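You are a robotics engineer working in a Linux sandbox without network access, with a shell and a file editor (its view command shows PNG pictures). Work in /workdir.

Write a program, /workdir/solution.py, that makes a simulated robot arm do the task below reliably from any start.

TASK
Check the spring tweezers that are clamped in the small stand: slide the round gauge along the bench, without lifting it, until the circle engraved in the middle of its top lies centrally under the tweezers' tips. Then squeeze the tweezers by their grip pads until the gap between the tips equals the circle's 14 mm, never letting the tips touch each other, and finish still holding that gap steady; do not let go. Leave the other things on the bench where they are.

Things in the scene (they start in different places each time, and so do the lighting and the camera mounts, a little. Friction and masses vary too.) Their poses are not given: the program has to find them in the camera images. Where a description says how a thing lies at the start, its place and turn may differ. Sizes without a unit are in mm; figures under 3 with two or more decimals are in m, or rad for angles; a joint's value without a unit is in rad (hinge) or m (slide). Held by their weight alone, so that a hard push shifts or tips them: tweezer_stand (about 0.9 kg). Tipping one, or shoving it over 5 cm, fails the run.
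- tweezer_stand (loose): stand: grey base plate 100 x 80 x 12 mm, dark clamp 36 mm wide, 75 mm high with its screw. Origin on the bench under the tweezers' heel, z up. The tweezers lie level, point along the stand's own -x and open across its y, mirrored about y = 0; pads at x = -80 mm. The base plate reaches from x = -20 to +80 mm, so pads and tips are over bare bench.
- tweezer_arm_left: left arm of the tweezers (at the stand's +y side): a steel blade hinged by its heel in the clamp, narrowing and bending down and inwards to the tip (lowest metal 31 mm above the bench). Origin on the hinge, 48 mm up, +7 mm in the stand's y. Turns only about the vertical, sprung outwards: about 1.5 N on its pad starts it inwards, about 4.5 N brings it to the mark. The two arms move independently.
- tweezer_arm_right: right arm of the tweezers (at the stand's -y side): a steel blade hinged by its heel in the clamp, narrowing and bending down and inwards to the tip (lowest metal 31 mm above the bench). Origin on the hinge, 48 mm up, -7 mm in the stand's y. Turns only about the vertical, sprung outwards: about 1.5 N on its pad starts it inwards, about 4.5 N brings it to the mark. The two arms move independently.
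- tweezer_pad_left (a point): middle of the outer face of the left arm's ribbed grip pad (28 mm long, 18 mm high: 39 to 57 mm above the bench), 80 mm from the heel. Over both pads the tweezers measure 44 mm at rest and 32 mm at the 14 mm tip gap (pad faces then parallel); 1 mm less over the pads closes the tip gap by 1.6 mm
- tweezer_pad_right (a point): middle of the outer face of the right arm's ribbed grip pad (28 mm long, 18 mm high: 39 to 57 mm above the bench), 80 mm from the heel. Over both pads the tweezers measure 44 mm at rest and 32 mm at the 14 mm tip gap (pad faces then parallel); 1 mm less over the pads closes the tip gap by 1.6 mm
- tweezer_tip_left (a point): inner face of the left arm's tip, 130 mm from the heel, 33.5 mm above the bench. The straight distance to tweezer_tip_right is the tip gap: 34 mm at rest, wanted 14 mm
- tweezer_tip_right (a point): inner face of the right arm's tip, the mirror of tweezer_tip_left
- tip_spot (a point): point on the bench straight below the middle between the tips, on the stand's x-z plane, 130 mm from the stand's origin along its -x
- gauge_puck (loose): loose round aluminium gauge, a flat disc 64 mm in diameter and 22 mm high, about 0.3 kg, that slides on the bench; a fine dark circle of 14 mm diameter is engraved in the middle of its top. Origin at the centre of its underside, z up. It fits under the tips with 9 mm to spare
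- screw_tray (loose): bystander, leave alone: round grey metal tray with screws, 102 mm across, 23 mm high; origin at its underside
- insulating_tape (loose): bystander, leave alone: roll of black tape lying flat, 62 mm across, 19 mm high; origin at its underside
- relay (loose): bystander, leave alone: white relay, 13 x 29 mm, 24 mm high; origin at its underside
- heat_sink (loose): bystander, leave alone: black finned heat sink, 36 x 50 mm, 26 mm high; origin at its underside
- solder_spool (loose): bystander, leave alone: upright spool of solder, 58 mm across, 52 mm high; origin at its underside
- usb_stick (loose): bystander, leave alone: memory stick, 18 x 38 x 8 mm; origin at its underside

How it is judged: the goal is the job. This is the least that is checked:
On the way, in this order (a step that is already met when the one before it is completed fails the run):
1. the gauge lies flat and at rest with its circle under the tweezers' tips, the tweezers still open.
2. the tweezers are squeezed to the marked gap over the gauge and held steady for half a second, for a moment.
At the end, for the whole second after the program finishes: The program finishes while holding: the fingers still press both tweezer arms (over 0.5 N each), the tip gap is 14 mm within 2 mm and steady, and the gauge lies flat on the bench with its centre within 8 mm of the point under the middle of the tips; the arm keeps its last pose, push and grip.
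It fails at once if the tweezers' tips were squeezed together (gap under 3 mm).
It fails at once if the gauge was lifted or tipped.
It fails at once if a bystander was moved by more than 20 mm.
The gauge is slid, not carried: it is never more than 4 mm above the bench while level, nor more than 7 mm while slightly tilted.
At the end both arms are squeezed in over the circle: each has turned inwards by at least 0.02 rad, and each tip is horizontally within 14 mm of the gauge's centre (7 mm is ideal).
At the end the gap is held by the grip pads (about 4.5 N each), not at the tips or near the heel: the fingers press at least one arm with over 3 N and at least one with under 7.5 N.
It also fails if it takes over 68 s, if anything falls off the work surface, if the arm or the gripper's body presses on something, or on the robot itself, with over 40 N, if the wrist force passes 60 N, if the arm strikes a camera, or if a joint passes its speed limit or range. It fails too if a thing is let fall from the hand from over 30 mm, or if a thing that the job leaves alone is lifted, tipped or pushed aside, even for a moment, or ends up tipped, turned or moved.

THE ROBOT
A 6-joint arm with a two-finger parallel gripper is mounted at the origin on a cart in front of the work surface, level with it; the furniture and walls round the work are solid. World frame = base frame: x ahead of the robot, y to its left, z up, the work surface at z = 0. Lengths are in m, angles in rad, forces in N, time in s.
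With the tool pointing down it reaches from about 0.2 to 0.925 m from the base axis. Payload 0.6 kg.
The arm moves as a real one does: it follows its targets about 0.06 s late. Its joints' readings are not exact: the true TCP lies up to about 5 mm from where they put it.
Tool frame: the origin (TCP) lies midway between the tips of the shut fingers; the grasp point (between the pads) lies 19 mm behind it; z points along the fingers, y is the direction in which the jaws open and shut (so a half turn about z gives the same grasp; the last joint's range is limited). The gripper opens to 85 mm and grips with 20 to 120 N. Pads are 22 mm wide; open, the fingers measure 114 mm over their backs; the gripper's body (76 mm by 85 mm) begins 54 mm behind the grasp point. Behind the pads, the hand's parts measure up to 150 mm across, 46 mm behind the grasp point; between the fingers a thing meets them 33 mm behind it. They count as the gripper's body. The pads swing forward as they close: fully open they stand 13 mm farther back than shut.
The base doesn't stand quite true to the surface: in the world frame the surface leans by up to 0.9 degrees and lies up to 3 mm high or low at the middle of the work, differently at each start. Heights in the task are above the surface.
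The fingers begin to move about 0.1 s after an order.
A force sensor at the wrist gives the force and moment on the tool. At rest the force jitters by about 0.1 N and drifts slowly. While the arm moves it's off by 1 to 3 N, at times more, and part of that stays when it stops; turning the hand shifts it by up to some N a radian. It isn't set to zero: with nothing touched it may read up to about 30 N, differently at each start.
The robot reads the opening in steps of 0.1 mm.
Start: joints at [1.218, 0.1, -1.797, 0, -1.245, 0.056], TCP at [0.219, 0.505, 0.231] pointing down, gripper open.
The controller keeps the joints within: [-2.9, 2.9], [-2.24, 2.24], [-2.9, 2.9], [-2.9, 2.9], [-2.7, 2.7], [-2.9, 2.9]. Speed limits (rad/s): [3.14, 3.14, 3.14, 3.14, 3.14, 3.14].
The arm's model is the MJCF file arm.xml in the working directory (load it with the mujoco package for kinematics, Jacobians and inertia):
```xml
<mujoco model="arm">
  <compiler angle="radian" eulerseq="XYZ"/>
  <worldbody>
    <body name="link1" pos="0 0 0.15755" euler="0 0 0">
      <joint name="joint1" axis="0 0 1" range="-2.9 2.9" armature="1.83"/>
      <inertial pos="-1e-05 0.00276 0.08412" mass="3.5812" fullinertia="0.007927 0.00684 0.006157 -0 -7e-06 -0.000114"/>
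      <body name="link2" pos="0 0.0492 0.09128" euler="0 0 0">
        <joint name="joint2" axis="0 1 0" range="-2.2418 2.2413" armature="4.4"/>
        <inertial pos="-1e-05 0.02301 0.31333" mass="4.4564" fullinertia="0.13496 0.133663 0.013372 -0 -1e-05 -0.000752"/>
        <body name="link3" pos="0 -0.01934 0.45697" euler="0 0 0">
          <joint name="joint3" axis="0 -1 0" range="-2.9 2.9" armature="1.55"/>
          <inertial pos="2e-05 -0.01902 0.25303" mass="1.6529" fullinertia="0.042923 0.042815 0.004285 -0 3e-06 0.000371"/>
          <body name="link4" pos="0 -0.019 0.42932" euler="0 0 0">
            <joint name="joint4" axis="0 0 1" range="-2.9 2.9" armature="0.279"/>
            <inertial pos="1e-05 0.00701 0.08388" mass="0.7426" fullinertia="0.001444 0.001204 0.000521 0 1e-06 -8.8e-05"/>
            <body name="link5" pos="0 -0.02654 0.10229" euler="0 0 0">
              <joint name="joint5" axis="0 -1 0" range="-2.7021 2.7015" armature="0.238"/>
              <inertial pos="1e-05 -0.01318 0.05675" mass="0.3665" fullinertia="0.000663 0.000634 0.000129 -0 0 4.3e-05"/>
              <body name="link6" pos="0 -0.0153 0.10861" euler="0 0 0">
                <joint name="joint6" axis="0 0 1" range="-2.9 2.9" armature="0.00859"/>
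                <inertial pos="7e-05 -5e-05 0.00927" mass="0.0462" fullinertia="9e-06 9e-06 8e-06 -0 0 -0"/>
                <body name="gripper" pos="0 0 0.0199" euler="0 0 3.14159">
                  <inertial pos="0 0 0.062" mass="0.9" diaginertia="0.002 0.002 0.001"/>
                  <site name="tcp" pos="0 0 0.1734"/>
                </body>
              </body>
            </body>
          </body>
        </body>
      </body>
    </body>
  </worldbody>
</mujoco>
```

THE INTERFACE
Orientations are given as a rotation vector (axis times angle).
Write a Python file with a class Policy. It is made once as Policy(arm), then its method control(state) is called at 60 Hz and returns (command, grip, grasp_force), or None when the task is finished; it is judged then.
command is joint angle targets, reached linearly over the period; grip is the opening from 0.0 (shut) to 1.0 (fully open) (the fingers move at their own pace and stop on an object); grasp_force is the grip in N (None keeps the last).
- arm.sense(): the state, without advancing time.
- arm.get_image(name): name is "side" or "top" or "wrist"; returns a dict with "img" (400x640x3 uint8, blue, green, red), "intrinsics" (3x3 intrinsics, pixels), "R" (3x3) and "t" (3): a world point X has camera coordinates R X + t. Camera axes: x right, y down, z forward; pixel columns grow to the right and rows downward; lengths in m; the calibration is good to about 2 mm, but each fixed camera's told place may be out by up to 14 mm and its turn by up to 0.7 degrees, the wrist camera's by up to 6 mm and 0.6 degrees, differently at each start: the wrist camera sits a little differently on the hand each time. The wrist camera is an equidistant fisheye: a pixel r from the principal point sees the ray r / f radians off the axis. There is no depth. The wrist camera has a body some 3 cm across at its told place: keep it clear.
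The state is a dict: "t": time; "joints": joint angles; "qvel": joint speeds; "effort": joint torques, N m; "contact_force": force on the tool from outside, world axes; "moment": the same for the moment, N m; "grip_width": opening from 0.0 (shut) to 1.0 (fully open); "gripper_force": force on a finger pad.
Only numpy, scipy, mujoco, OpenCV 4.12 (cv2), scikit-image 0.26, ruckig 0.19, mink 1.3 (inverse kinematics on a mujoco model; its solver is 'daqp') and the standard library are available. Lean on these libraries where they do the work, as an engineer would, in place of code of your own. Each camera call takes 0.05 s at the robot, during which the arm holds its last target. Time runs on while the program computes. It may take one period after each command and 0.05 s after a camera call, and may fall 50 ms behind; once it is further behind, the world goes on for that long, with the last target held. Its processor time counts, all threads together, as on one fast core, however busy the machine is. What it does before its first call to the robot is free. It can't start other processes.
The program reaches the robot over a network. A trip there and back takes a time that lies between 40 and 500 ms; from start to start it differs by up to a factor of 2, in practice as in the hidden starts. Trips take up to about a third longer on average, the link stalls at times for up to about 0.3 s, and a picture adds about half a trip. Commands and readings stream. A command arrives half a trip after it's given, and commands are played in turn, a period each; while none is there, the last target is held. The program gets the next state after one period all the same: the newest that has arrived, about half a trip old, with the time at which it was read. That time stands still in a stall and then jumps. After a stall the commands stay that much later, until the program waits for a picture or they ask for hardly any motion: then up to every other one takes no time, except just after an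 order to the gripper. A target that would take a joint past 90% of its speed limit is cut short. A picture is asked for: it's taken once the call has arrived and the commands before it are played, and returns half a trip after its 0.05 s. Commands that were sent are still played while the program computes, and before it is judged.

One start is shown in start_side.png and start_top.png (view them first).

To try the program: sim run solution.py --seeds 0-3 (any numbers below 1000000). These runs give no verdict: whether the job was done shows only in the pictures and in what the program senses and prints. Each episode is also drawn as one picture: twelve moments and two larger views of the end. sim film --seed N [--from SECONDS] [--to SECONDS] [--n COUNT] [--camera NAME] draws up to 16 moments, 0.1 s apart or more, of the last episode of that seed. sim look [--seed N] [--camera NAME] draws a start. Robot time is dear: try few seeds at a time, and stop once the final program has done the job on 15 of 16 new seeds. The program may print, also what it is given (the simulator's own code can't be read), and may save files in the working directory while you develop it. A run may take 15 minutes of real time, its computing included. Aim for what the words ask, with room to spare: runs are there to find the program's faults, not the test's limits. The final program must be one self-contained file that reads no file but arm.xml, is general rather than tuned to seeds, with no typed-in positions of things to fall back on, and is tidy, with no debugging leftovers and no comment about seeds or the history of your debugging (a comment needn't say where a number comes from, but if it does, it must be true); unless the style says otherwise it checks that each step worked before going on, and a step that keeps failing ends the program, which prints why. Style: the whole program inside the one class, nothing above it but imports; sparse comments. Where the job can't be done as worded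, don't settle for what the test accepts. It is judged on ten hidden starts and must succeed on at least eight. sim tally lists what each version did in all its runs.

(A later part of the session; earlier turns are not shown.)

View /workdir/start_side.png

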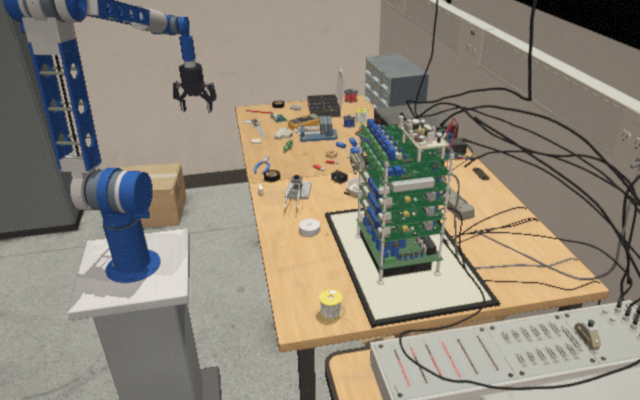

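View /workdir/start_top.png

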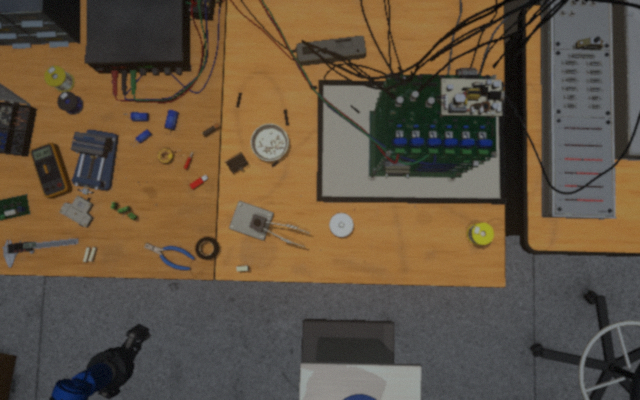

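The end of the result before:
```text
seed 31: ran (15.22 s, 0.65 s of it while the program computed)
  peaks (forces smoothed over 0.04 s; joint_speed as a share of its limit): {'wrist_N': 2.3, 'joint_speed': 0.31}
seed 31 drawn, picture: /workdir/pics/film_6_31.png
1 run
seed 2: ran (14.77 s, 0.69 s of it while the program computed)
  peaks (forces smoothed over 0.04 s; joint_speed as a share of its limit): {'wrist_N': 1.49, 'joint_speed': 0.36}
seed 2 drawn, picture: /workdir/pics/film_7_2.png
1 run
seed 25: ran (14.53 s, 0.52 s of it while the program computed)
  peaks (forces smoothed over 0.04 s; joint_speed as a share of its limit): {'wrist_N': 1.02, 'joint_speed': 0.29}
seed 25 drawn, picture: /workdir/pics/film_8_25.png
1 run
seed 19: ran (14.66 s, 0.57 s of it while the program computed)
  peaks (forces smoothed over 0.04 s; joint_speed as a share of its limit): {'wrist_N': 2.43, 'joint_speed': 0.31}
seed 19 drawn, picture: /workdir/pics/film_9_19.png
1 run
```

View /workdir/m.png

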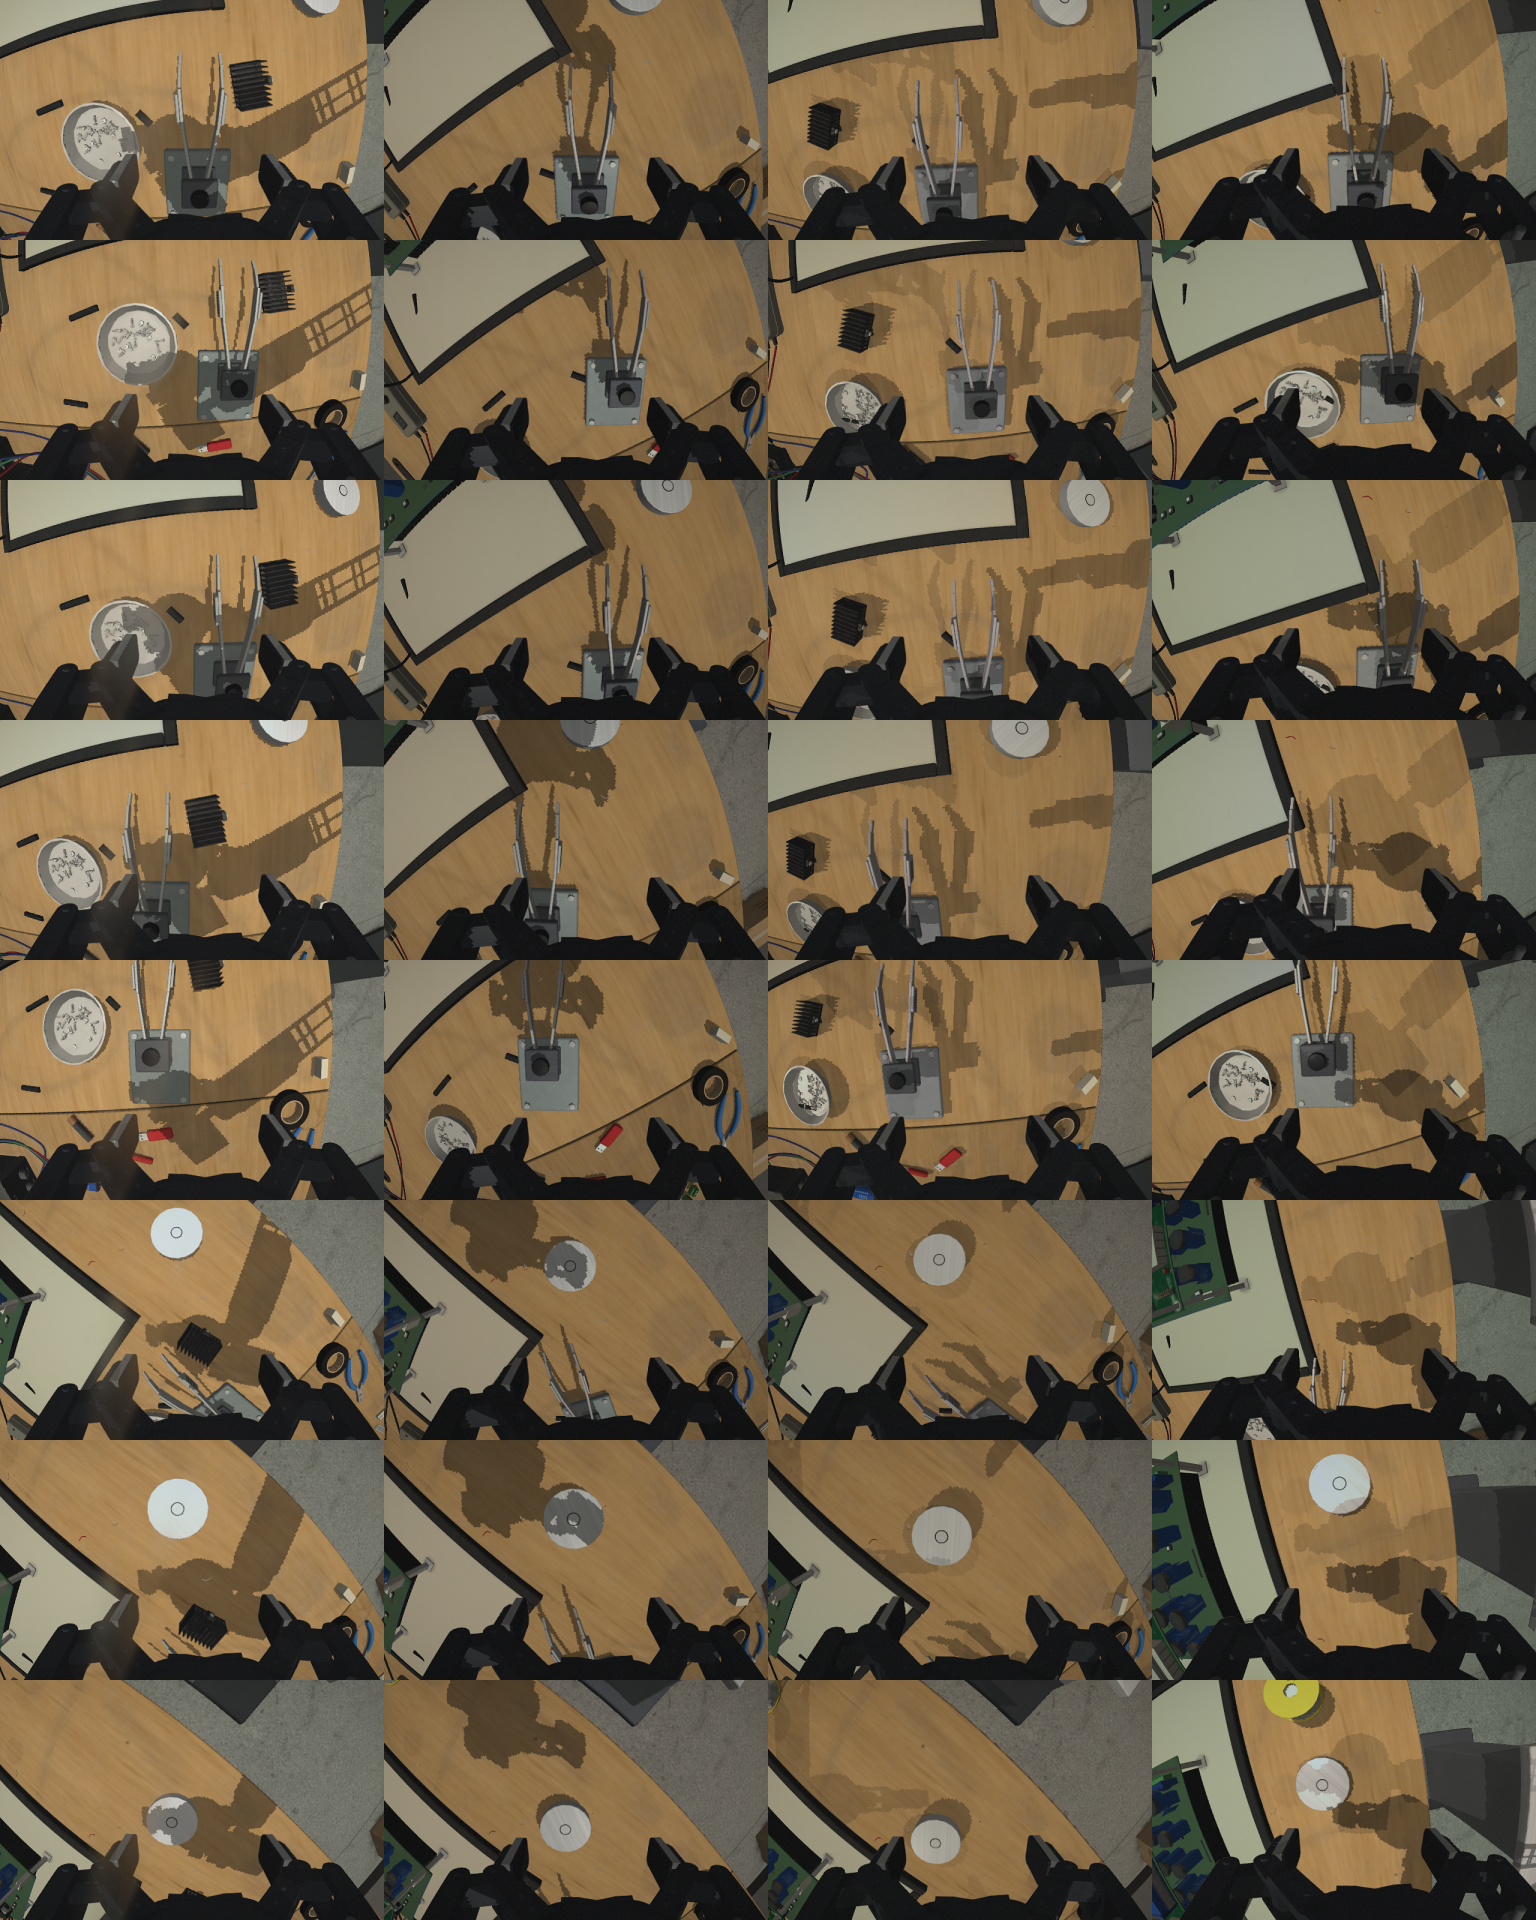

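```bash
cd /workdir; cat > vis.txt <<'E'

    @staticmethod
    def bare_wood(img):
        """1 on wood, lit or shaded, and 0 on anything else."""
        b, g, r = cv2.split(cv2.GaussianBlur(img.astype(np.float32), (0, 0), 0.5))
        warmth = (r - b) / (r + b + 20)
        hue = (g - b) / np.maximum(r - b, 1)
        sure = (warmth > 0.22) & (abs(hue - 0.6) < 0.25)
        if sure.mean() < 0.02:
            raise RuntimeError("the wrist camera does not see the bench")
        wood = np.clip(warmth / np.median(warmth[sure]), 0, 1)
        wood *= np.clip((0.33 - abs(hue - np.median(hue[sure]))) / 0.1, 0, 1)
        return wood * np.clip((r / np.median(r[sure]) - 0.2) / 0.12, 0, 1)

    @staticmethod
    def project(view, pts):
        cam = pts @ view["R"].T + view["t"]
        off = np.maximum(np.hypot(cam[..., :1], cam[..., 1:2]), 1e-9)
        k = view["intrinsics"]
        return cam[..., :2] * (k[0, 0] * np.arctan2(off, cam[..., 2:]) / off) + k[:2, 2]

    @staticmethod
    def sample(image, uv, outside=np.nan):
        return ndimage.map_coordinates(image, [uv[..., 1], uv[..., 0]], order=1, cval=outside)

    def posed(self, pose, pts):
        xy = self.place(pose, pose[..., 3], pts[..., 0], pts[..., 1])
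        return np.concatenate([xy, (pts[..., 2] + pose[..., 2])[..., None]], -1)

    # An outline has rows of x, y, lowest z, highest z and the outward normal's x, y.
    @staticmethod
    def mirrored(sides):
        rows = []
        for a, b, count in sides:
            a, b = np.array(a) / 1000, np.array(b) / 1000
            normal = np.array([b[1] - a[1], a[0] - b[0]]) / np.linalg.norm(b[:2] - a[:2])
            rows += [np.r_[a + (b - a) * (i + 0.75) / (count + 0.5), normal] for i in range(count)]
        return np.vstack([rows, np.array(rows) * [1, -1, 1, 1, 1, -1]])

    def finger_outline(self):
        return self.mirrored([((11, 43, -13, -13), (11, 49, -13, -13), 6), ((-9, 42.5, -13, -13), (9, 42.5, -13, -13), 10)])

    def gauge_outline(self):
        a = np.linspace(0, 2 * np.pi, 67, endpoint=False)
        normal = np.c_[np.cos(a), np.sin(a)]
        return np.c_[self.GAUGE_R * normal, 0 * a, 0 * a + self.GAUGE_H, normal]

    def search(self, view, outline, pose, steps, turns):
        grid = np.meshgrid(*(np.arange(-0.045, 0.045, s) for s in steps), turns)
        x, y, turn = (g.ravel() for g in grid)
        poses = np.c_[self.place(pose, pose[3], x, y), 0 * x + pose[2], pose[3] + turn]
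        wood = cv2.GaussianBlur(view["wood"], (0, 0), 1.2)
        score = 0
        for out in (-0.0015, 0.004):
            pts = np.c_[outline[:, :2] + out * outline[:, 4:], outline[:, 2:4].mean(1)][::3]
            score = score + np.sign(out) * self.sample(wood, self.project(view, self.posed(poses[:, None], pts)))
        return poses[np.nansum(score, 1).argmax()]

    def edges(self, view, outline, pose, reach):
        low, high = outline[:, [0, 1, 2]], outline[:, [0, 1, 3]]
        out = 1e-4 * np.c_[outline[:, 4:], np.zeros(len(outline))]
        uv_low, uv, outward, along = (
            self.project(view, self.posed(pose, p)) for p in (low, high, high + out, high + np.cross([0, 0, 1], out)))
        normal = (along - uv)[:, ::-1] * [1, -1]
        normal *= (np.sign((normal * (outward - uv)).sum(1)) / np.linalg.norm(normal, axis=1))[:, None]
        use_low = (((uv_low - uv) * normal).sum(1) > 0)[:, None]
        pts, uv = np.where(use_low, low, high), np.where(use_low, uv_low, uv)
        offsets = np.arange(-reach - 1.5, reach + 1.6, 0.25)
        profile = self.sample(view["wood"], uv[:, None] + offsets[:, None] * normal[:, None])
        rise = np.nan_to_num(profile[:, 12:] - profile[:, :-12])
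        at = (rise * (1 - 0.3 * abs(offsets[6:-6]) / reach)).argmax(1)
        window = at[:, None] + np.arange(12)
        slope = np.take_along_axis(np.nan_to_num(np.diff(profile)), window, 1).clip(1e-6)
        shift = (slope * (offsets[window] + 0.125)).sum(1) / slope.sum(1)
        seen = rise[np.arange(len(at)), at] > 0.35
        return pts[seen], (uv + shift[:, None] * normal)[seen], normal[seen]

    def fit(self, views, outline, pose, slack, reaches=(8, 4, 2.5)):
        """Fit x, y, z, yaw to the silhouette; also returns the share of the outline that was matched."""
        prior = pose
        for reach in reaches:
            found = [self.edges(view, outline, pose, reach) for view in views]

            def errors(p):
                misses = [((self.project(view, self.posed(p, pts)) - uv) * normal).sum(1)
                          for view, (pts, uv, normal) in zip(views, found)]
                return np.concatenate(misses + [(p - prior) / slack])

            result = least_squares(errors, pose, loss="cauchy", f_scale=reach / 3, x_scale=[1e-3, 1e-3, 1e-3, 1e-2])
            pose = result.x
        return pose, (abs(result.fun[:-4]) < 1.5).sum() / (len(outline) * len(views))

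    def calibrate(self, views, mount):
        hand = dict(mount, wood=np.sort([view["wood"] for view in views], 0)[-2])
        shift, share = self.fit([hand], self.finger_outline(), np.zeros(4), [0.02, 0.02, 0.02, 1e-5], (24, 24, 8, 3))
        if share < 0.7:
            raise RuntimeError("cannot see the fingertips to calibrate the wrist camera")
        return mount["R"] @ shift[:3]
E
cat base.py vis.txt > v1.py
cat > t_fit.py <<'E'
from v1 import *
import pickle,glob,time
np.set_printoptions(precision=2,suppress=True,linewidth=170)
P=Policy(None)
def outline(g):
    y0,y1,y2,y3,xe,h,zl,zh,zl3,zh3,pa,pb,pz0,pz1,h3=g
    def K(x,y,s,l=zl,u=zh,hh=h):return (x,y+s*hh,l,u)
    return P.mirrored([(K(-25,y0,1),K(-62,y1,1),7),(K(-62,y1,-1),K(-25,y0,-1),7),(K(-98,y2,-1),K(-62,y1,-1),7),
     (K(-98,y2,1),K(xe,y3,1,zl3,zh3,h3),8),(K(xe,y3,-1,zl3,zh3,h3),K(-98,y2,-1),8),((xe,y3+.7,zl3,zh3),(xe,y3-.7,zl3,zh3),3),
     ((-65,pa,39,57),(-93,pb,39,57),7),((-20,36,pz0,pz1),(-20,18,pz0,pz1),5),((75,40,pz0,pz1),(-15,40,pz0,pz1),8),((80,0,pz0,pz1),(80,36,pz0,pz1),4)])
g=np.array([11,17,19.8,18.2,-130,1.3,41,55,31,36,21,23,1,11,1.2])
D=[]
for f in sorted(glob.glob('d/p3*')):
    l=pickle.load(open(f,'rb'));V=l['v'];s=V[0];p,R=P.fk(s['st']['joints']);mount=dict(intrinsics=s['intrinsics'],R=s['R']@R,t=s['R']@p+s['t'])
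    V=V[1:]
    for v in V:v['wood']=P.bare_wood(v['img'])
    d=P.calibrate(V,mount)
    for v in V:v['t']=v['t']+d
    (_,gg),(_,o,yaw)=l['sv']
    t=time.time();st=P.search(V[0],outline(g),np.r_[o,0,yaw],(0.004,0.002),np.radians(np.arange(-9,9.1,1.5)));t=time.time()-t
    st2,sh=P.fit(V[:5],outline(g),st,[.05,.05,.02,.5])
    ga=P.search(V[6],P.gauge_outline(),np.r_[gg,0,0],(.002,.002),[0]);ga2,sg=P.fit(V[6:],P.gauge_outline(),ga,[.05,.05,.02,1e-5])
    print(f,mount['R'].T@d*1e3,st*1e3,st2*1e3,sh,t,ga2*1e3,sg)
    for v in V[6:]:print('   ',P.fit([v],P.gauge_outline(),ga,[.05,.05,.02,1e-5])[0]*1e3)
    D.append([V,st2,ga2])
g0=g.copy()
for it in range(4):
    O=outline(g);F=[]
    for k,(V,st,_) in enumerate(D):
        for v in V[:5]:
            pts,uv,n=P.edges(v,O,st,3);C=np.r_[O[:,:3],O[:,[0,1,3]]];F.append((k,v,np.abs(pts[:,None]-C).sum(2).argmin(1),uv,n))
    def e(x):
        O=outline(x[:len(g)]);C=np.r_[O[:,:3],O[:,[0,1,3]]];ps=x[len(g):].reshape(-1,4)/1e3
        return np.concatenate([((P.project(v,P.posed(ps[k],C[i]))-uv)*n).sum(1) for k,v,i,uv,n in F]+[(x[:len(g)]-g0)/3])
    r=least_squares(e,np.r_[g,np.ravel([d[1] for d in D])*1e3],loss='cauchy',f_scale=.7);g=r.x[:len(g)]
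    for d,p in zip(D,r.x[len(g):].reshape(-1,4)):d[1]=p/1e3
    print(g,np.median(abs(r.fun)))
rows=[]
for V,st,ga in D:
    print(st*1e3);row=[]
    for v in V[:5]:
        p,s=P.fit([v],outline(g),st,[.05,.05,.02,.5]);print('  ',(p-st)*1e3,s)
    for v in (V[0],V[2]):
        im=cv2.resize(cv2.cvtColor((v['wood']*255).astype(np.uint8),8),None,fx=1.5,fy=1.5)
        pts,uv,n=P.edges(v,outline(g),st,3)
        for q in P.project(v,P.posed(st,pts)):cv2.circle(im,tuple(np.round(q*1.5+.25).astype(int)),1,(0,0,255),-1)
        row.append(im[:480])
    rows.append(np.hstack(row))
cv2.imwrite('m.png',np.vstack(rows));pickle.dump(D,open('d/fit.pk','wb'))
E
python3 t_fit.py
```

View /workdir/m.png

```text
Traceback (most recent call last):
  File "/workdir/t_fit.py", line 4, in <module>
    P=Policy(None)
  File "/workdir/v1.py", line 22, in __init__
    self.steps = self.job()
                 ^^^^^^^^
AttributeError: 'Policy' object has no attribute 'job'
```

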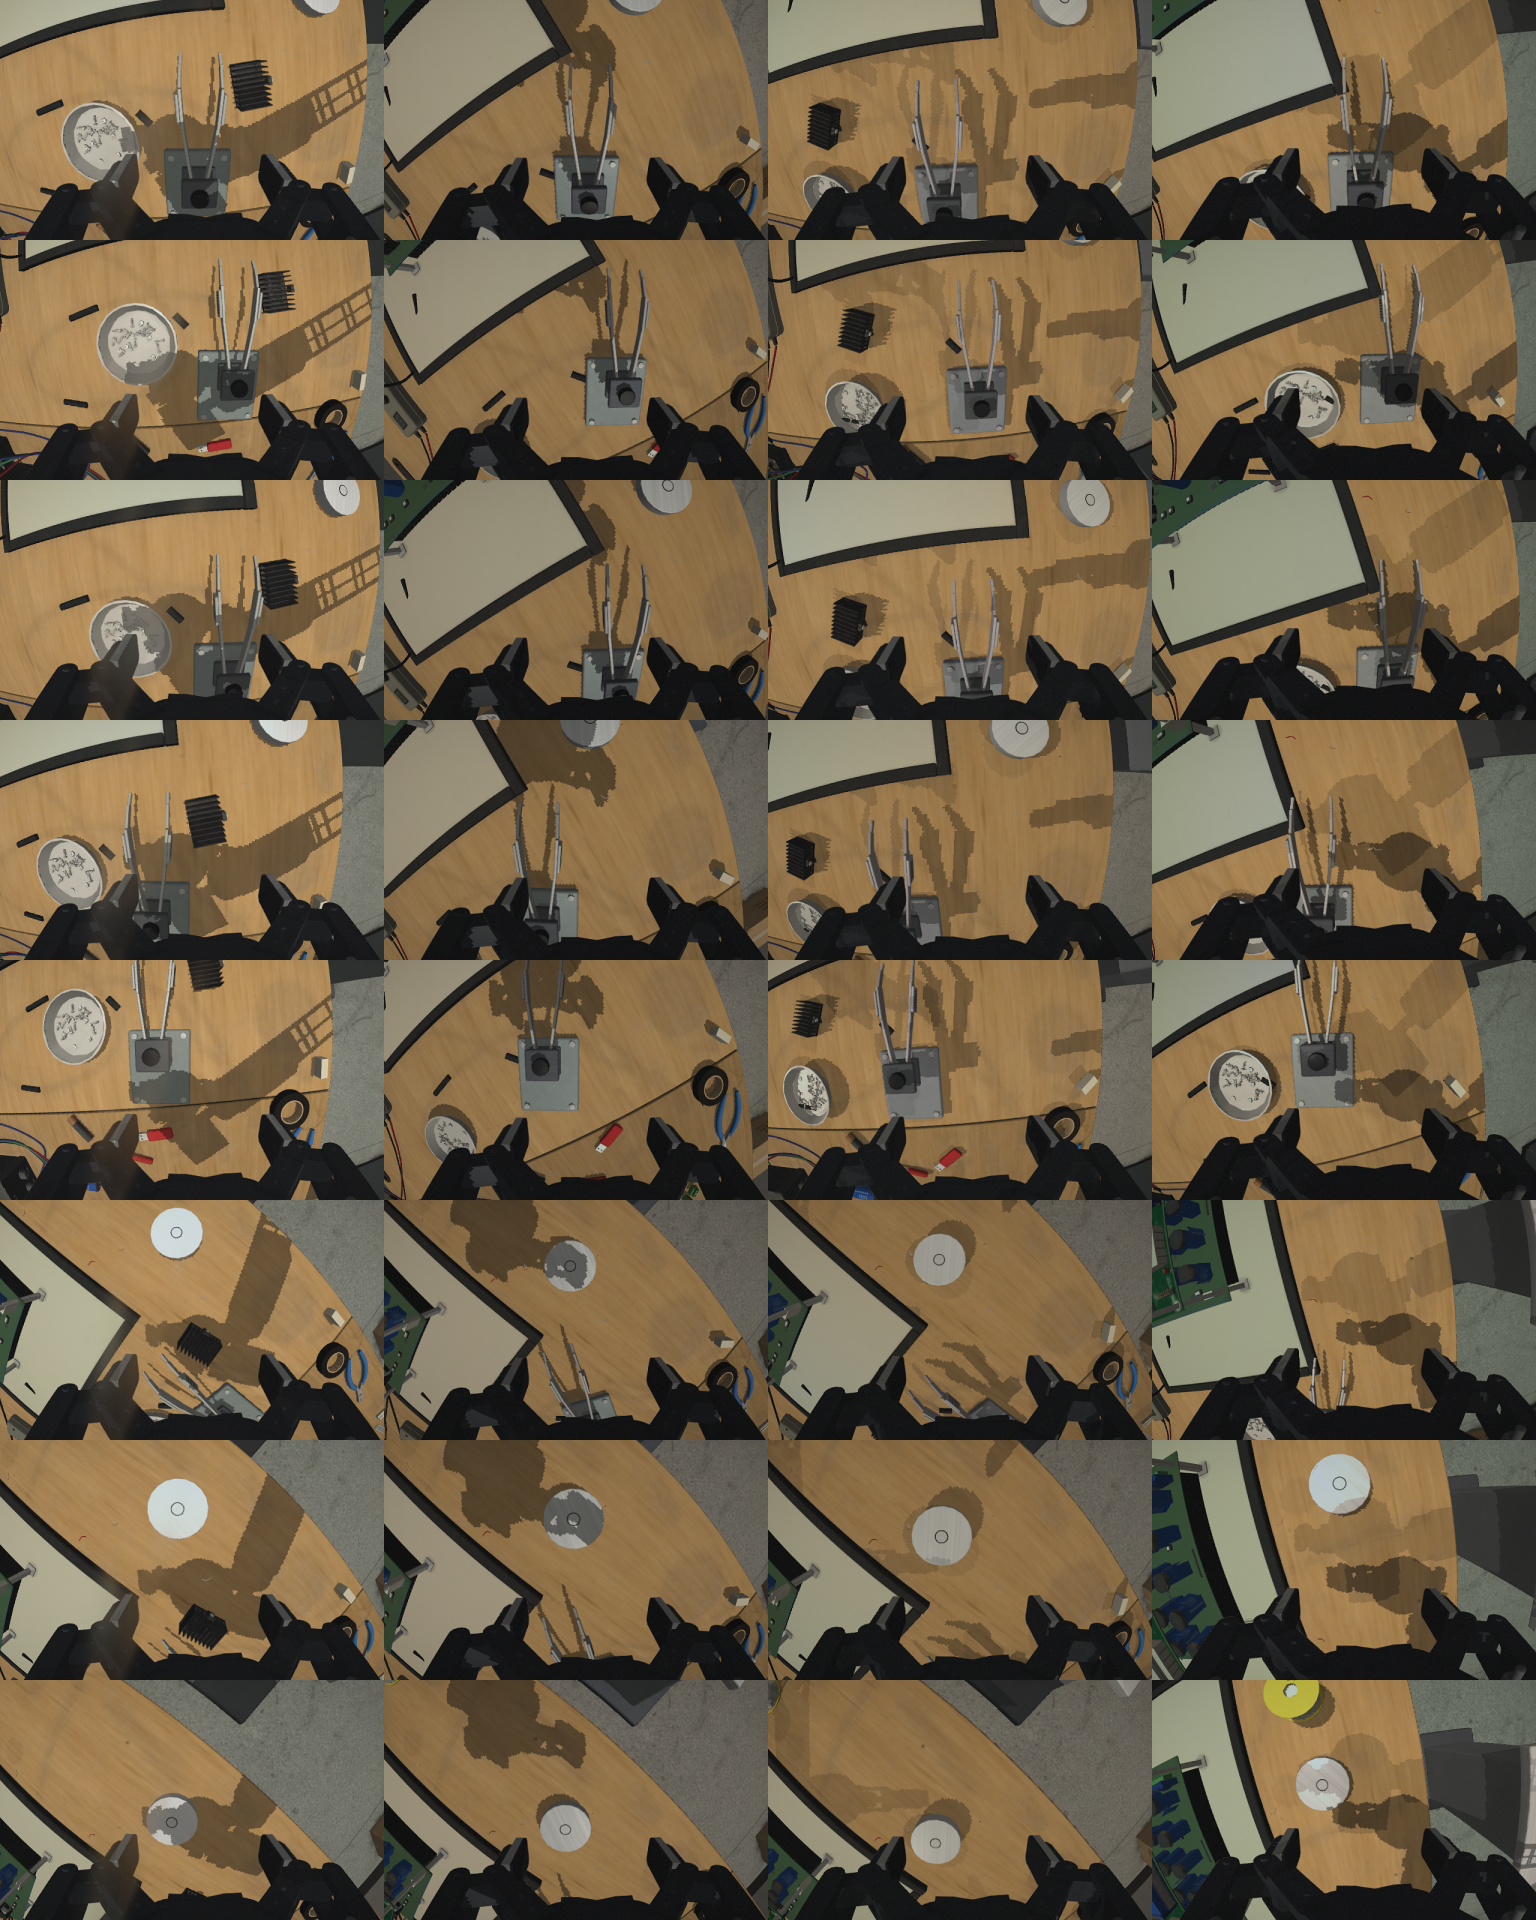

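```bash
cd /workdir; sed -i 's/^P=Policy(None)/Policy.job=lambda s:None;P=Policy(None)/' t_fit.py; rm m.png; python3 t_fit.py
```

View /workdir/m.png

```text
Traceback (most recent call last):
  File "/workdir/t_fit.py", line 17, in <module>
    d=P.calibrate(V,mount)
  File "/workdir/v1.py", line 219, in calibrate
    raise RuntimeError("cannot see the fingertips to calibrate the wrist camera")
RuntimeError: cannot see the fingertips to calibrate the wrist camera
```

```text
The path /workdir/m.png does not exist. Please provide a valid path.
```

```bash
cd /workdir; cat > t_f.py <<'E'
from v1 import *
import pickle,glob
Policy.job=lambda s:None;P=Policy(None);rows=[]
for f in sorted(glob.glob('d/p3*')):
    l=pickle.load(open(f,'rb'));V=l['v'];s=V[0];p,R=P.fk(s['st']['joints']);mount=dict(intrinsics=s['intrinsics'],R=s['R']@R,t=s['R']@p+s['t'])
    w=np.sort([P.bare_wood(v['img']) for v in V[1:]],0)[-2]
    sh,share=P.fit([dict(mount,wood=w)], P.finger_outline(), np.zeros(4), [0.02, 0.02, 0.02, 1e-5], (24, 24, 8, 3));print(sh,share)
    im=cv2.resize(cv2.cvtColor((w*255).astype(np.uint8),8),None,fx=3,fy=3)
    for s_,c in((sh*0,(255,0,0)),(sh,(0,0,255))):
      for q in P.project(mount,P.posed(s_,P.finger_outline()[:,:3])):cv2.circle(im,tuple(np.round(q*3+1).astype(int)),2,c,-1)
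    rows.append(im[690:1020,450:1650])
cv2.imwrite('m.png',np.vstack(rows))
E
python3 t_f.py
```

View /workdir/m.png

```text
[ 3.26793556e-03 -7.11678159e-03 -1.52115541e-02 -2.22451765e-09] 0.5
[-5.65453384e-03  1.80947945e-03 -1.37032831e-03  5.11212258e-08] 1.0
[-3.77457425e-03 -2.85643091e-03 -2.50662311e-03 -5.65675834e-08] 1.0
[ 1.99479540e-03  5.20334189e-03 -2.63008797e-03  6.15209307e-08] 1.0
```

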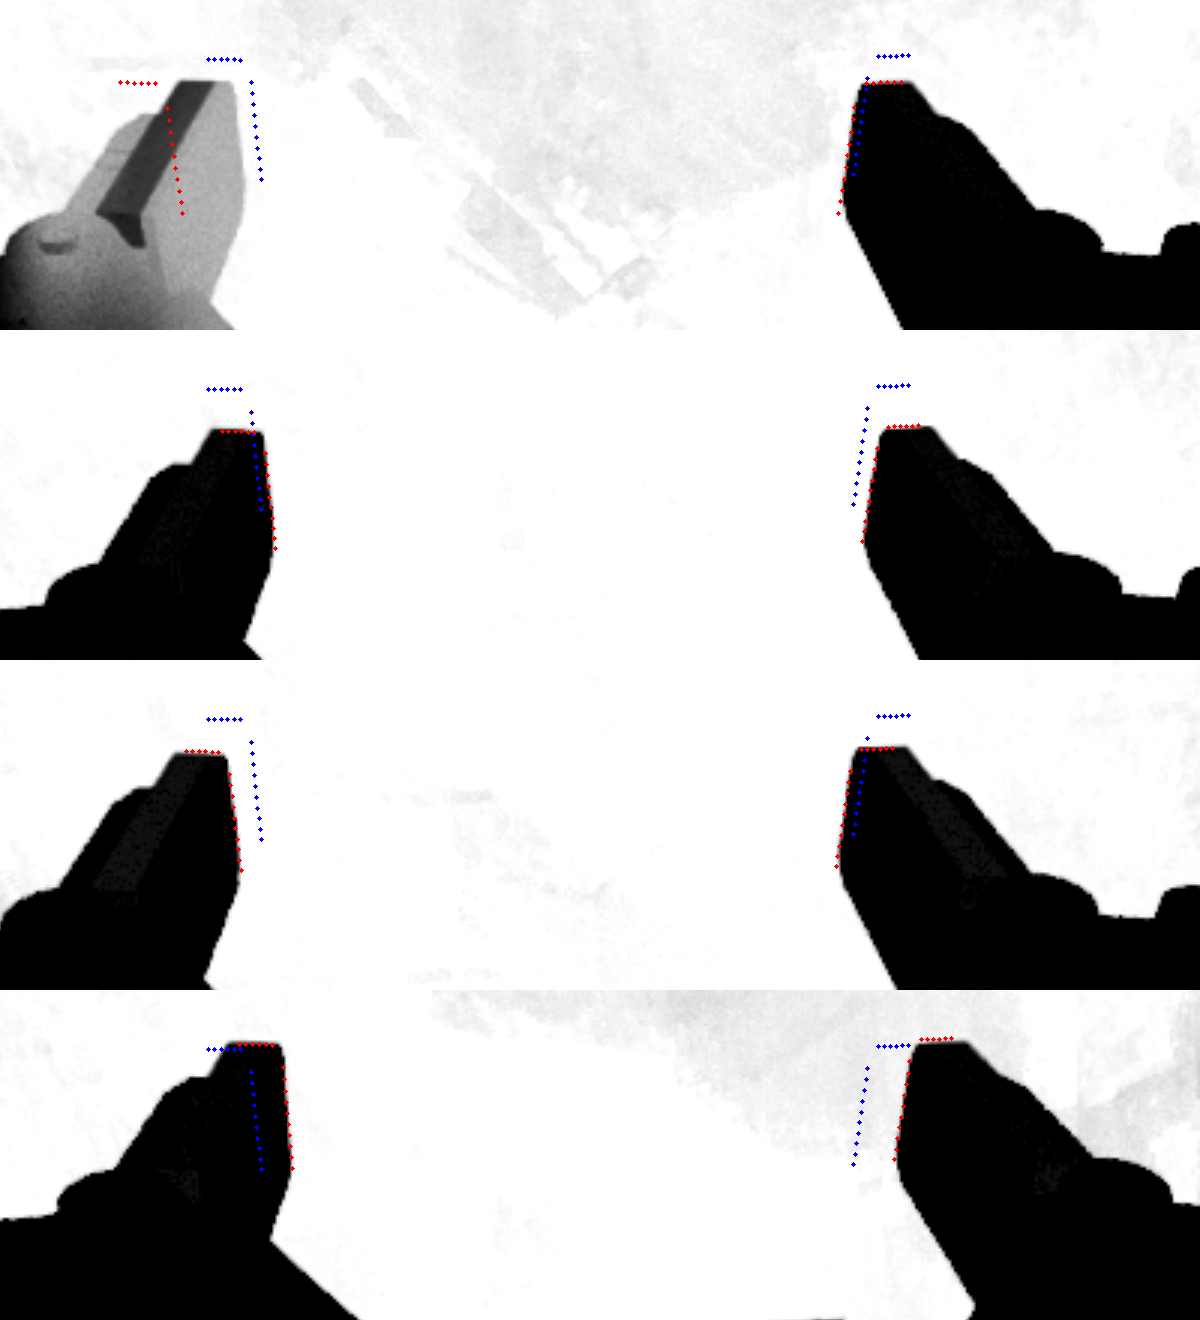

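```bash
cd /workdir; python3 - <<'E'
s=open('vis.txt').read()
s=s.replace('''        hand = dict(mount, wood=np.sort([view["wood"] for view in views], 0)[-2])
''','''        orange = np.sort([view["img"][..., 2].astype(np.float32) - view["img"][..., 0] for view in views], 0)[-2]
        hand = dict(mount, wood=np.clip(orange / np.median(orange[:200]), 0, 1))
''')
open('vis.txt','w').write(s)
E
cat base.py vis.txt > v1.py; python3 t_fit.py
```

View /workdir/m.png

```text
d/p3_19.pk [-2.89 -2.02 -1.35] [ 622.32  299.43    0.   1466.08] [ 622.14  300.23    1.54 1461.49] 0.65 0.4716603755950928 [458.6   96.3   -2.86  -0.  ] 0.9328358208955224
    [458.36  96.48  -3.58  -0.  ]
    [460.42  96.21  -5.22  -0.  ]
d/p3_2.pk [-5.73  1.82 -0.93] [ 631.67  256.24    0.   1047.2 ] [ 631.56  256.66    0.19 1047.55] 0.7015625 0.32331299781799316 [478.84  92.11  -3.06  -0.  ] 0.9552238805970149
    [478.59  92.26  -4.42   0.  ]
    [480.59  92.75  -5.74  -0.  ]
d/p3_25.pk [-3.94 -2.85 -2.02] [ 651.71  288.5     0.   1518.44] [ 653.25  289.55   -0.55 1513.71] 0.7515625 0.28160524368286133 [499.18  79.79  -0.91  -0.  ] 0.9776119402985075
    [499.02  79.85  -1.31   0.  ]
    [500.98  80.42  -3.4    0.  ]
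d/p3_31.pk [ 1.97  5.26 -2.28] [ 589.26  219.84    0.   1282.82] [ 589.77  218.07    1.05 1279.62] 0.5703125 0.29402661323547363 [ 489.49 -169.25   -4.3    -0.  ] 1.0
    [ 489.19 -169.24   -4.54    0.  ]
    [ 490.06 -169.07   -5.3    -0.  ]
[  10.95   16.2    19.12   18.63 -130.33    1.36   41.85   55.17   35.01   35.54   20.93   23.08    2.82    8.82    1.49] 0.40962464114711883
[  10.91   16.17   19.08   18.66 -130.41    1.35   41.9    55.26   35.14   35.28   20.91   23.09    2.88    8.76    1.52] 0.3997642146375646
[  10.91   16.17   19.08   18.66 -130.42    1.35   41.9    55.27   35.16   35.2    20.9    23.09    2.87    8.76    1.52] 0.4041466142864022
[  10.91   16.17   19.08   18.66 -130.42    1.35   41.9    55.27   35.16   35.19   20.9    23.09    2.88    8.76    1.52] 0.40305211936771335
[ 622.17  300.48    2.03 1463.29]
   [ 0.3  -0.1   0.49 -2.94] 0.8671875
   [-0.13  0.32  0.69 -3.13] 0.90625
   [ 0.49  0.36 -0.54 -2.49] 0.7890625
   [ 0.42 -0.72 -0.23 -3.57] 0.71875
   [-0.85 -0.55  0.38 -5.55] 0.703125
[ 631.58  256.85    0.44 1049.76]
   [ 0.22 -0.5   0.95 -2.92] 0.828125
   [ 0.19  0.21  1.54 -0.8 ] 0.9296875
   [ 0.35 -0.2   0.41  0.22] 0.7734375
   [ 0.28 -0.92 -0.15 -6.09] 0.703125
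   [-0.72  0.01  0.82 -6.1 ] 0.796875
[ 653.17  289.43   -0.81 1513.52]
   [-0.14  0.31 -0.33  0.63] 0.7890625
   [ 0.05 -0.   -0.15 -0.29] 0.9453125
   [-0.    0.28 -0.56 -0.33] 0.703125
   [ 0.24  0.53 -0.94  1.51] 0.625
   [ 0.   -0.19  0.26  0.8 ] 0.9140625
[ 589.8   218.16    1.64 1281.95]
   [ 0.45 -0.39  0.47 -4.87] 0.7578125
   [-0.02  0.51  0.82 -2.22] 0.9375
   [ 0.5  -0.09  0.11 -1.2 ] 0.734375
   [ 0.38 -1.04  0.13 -6.14] 0.546875
   [-0.77  0.02  0.42 -7.77] 0.671875
```

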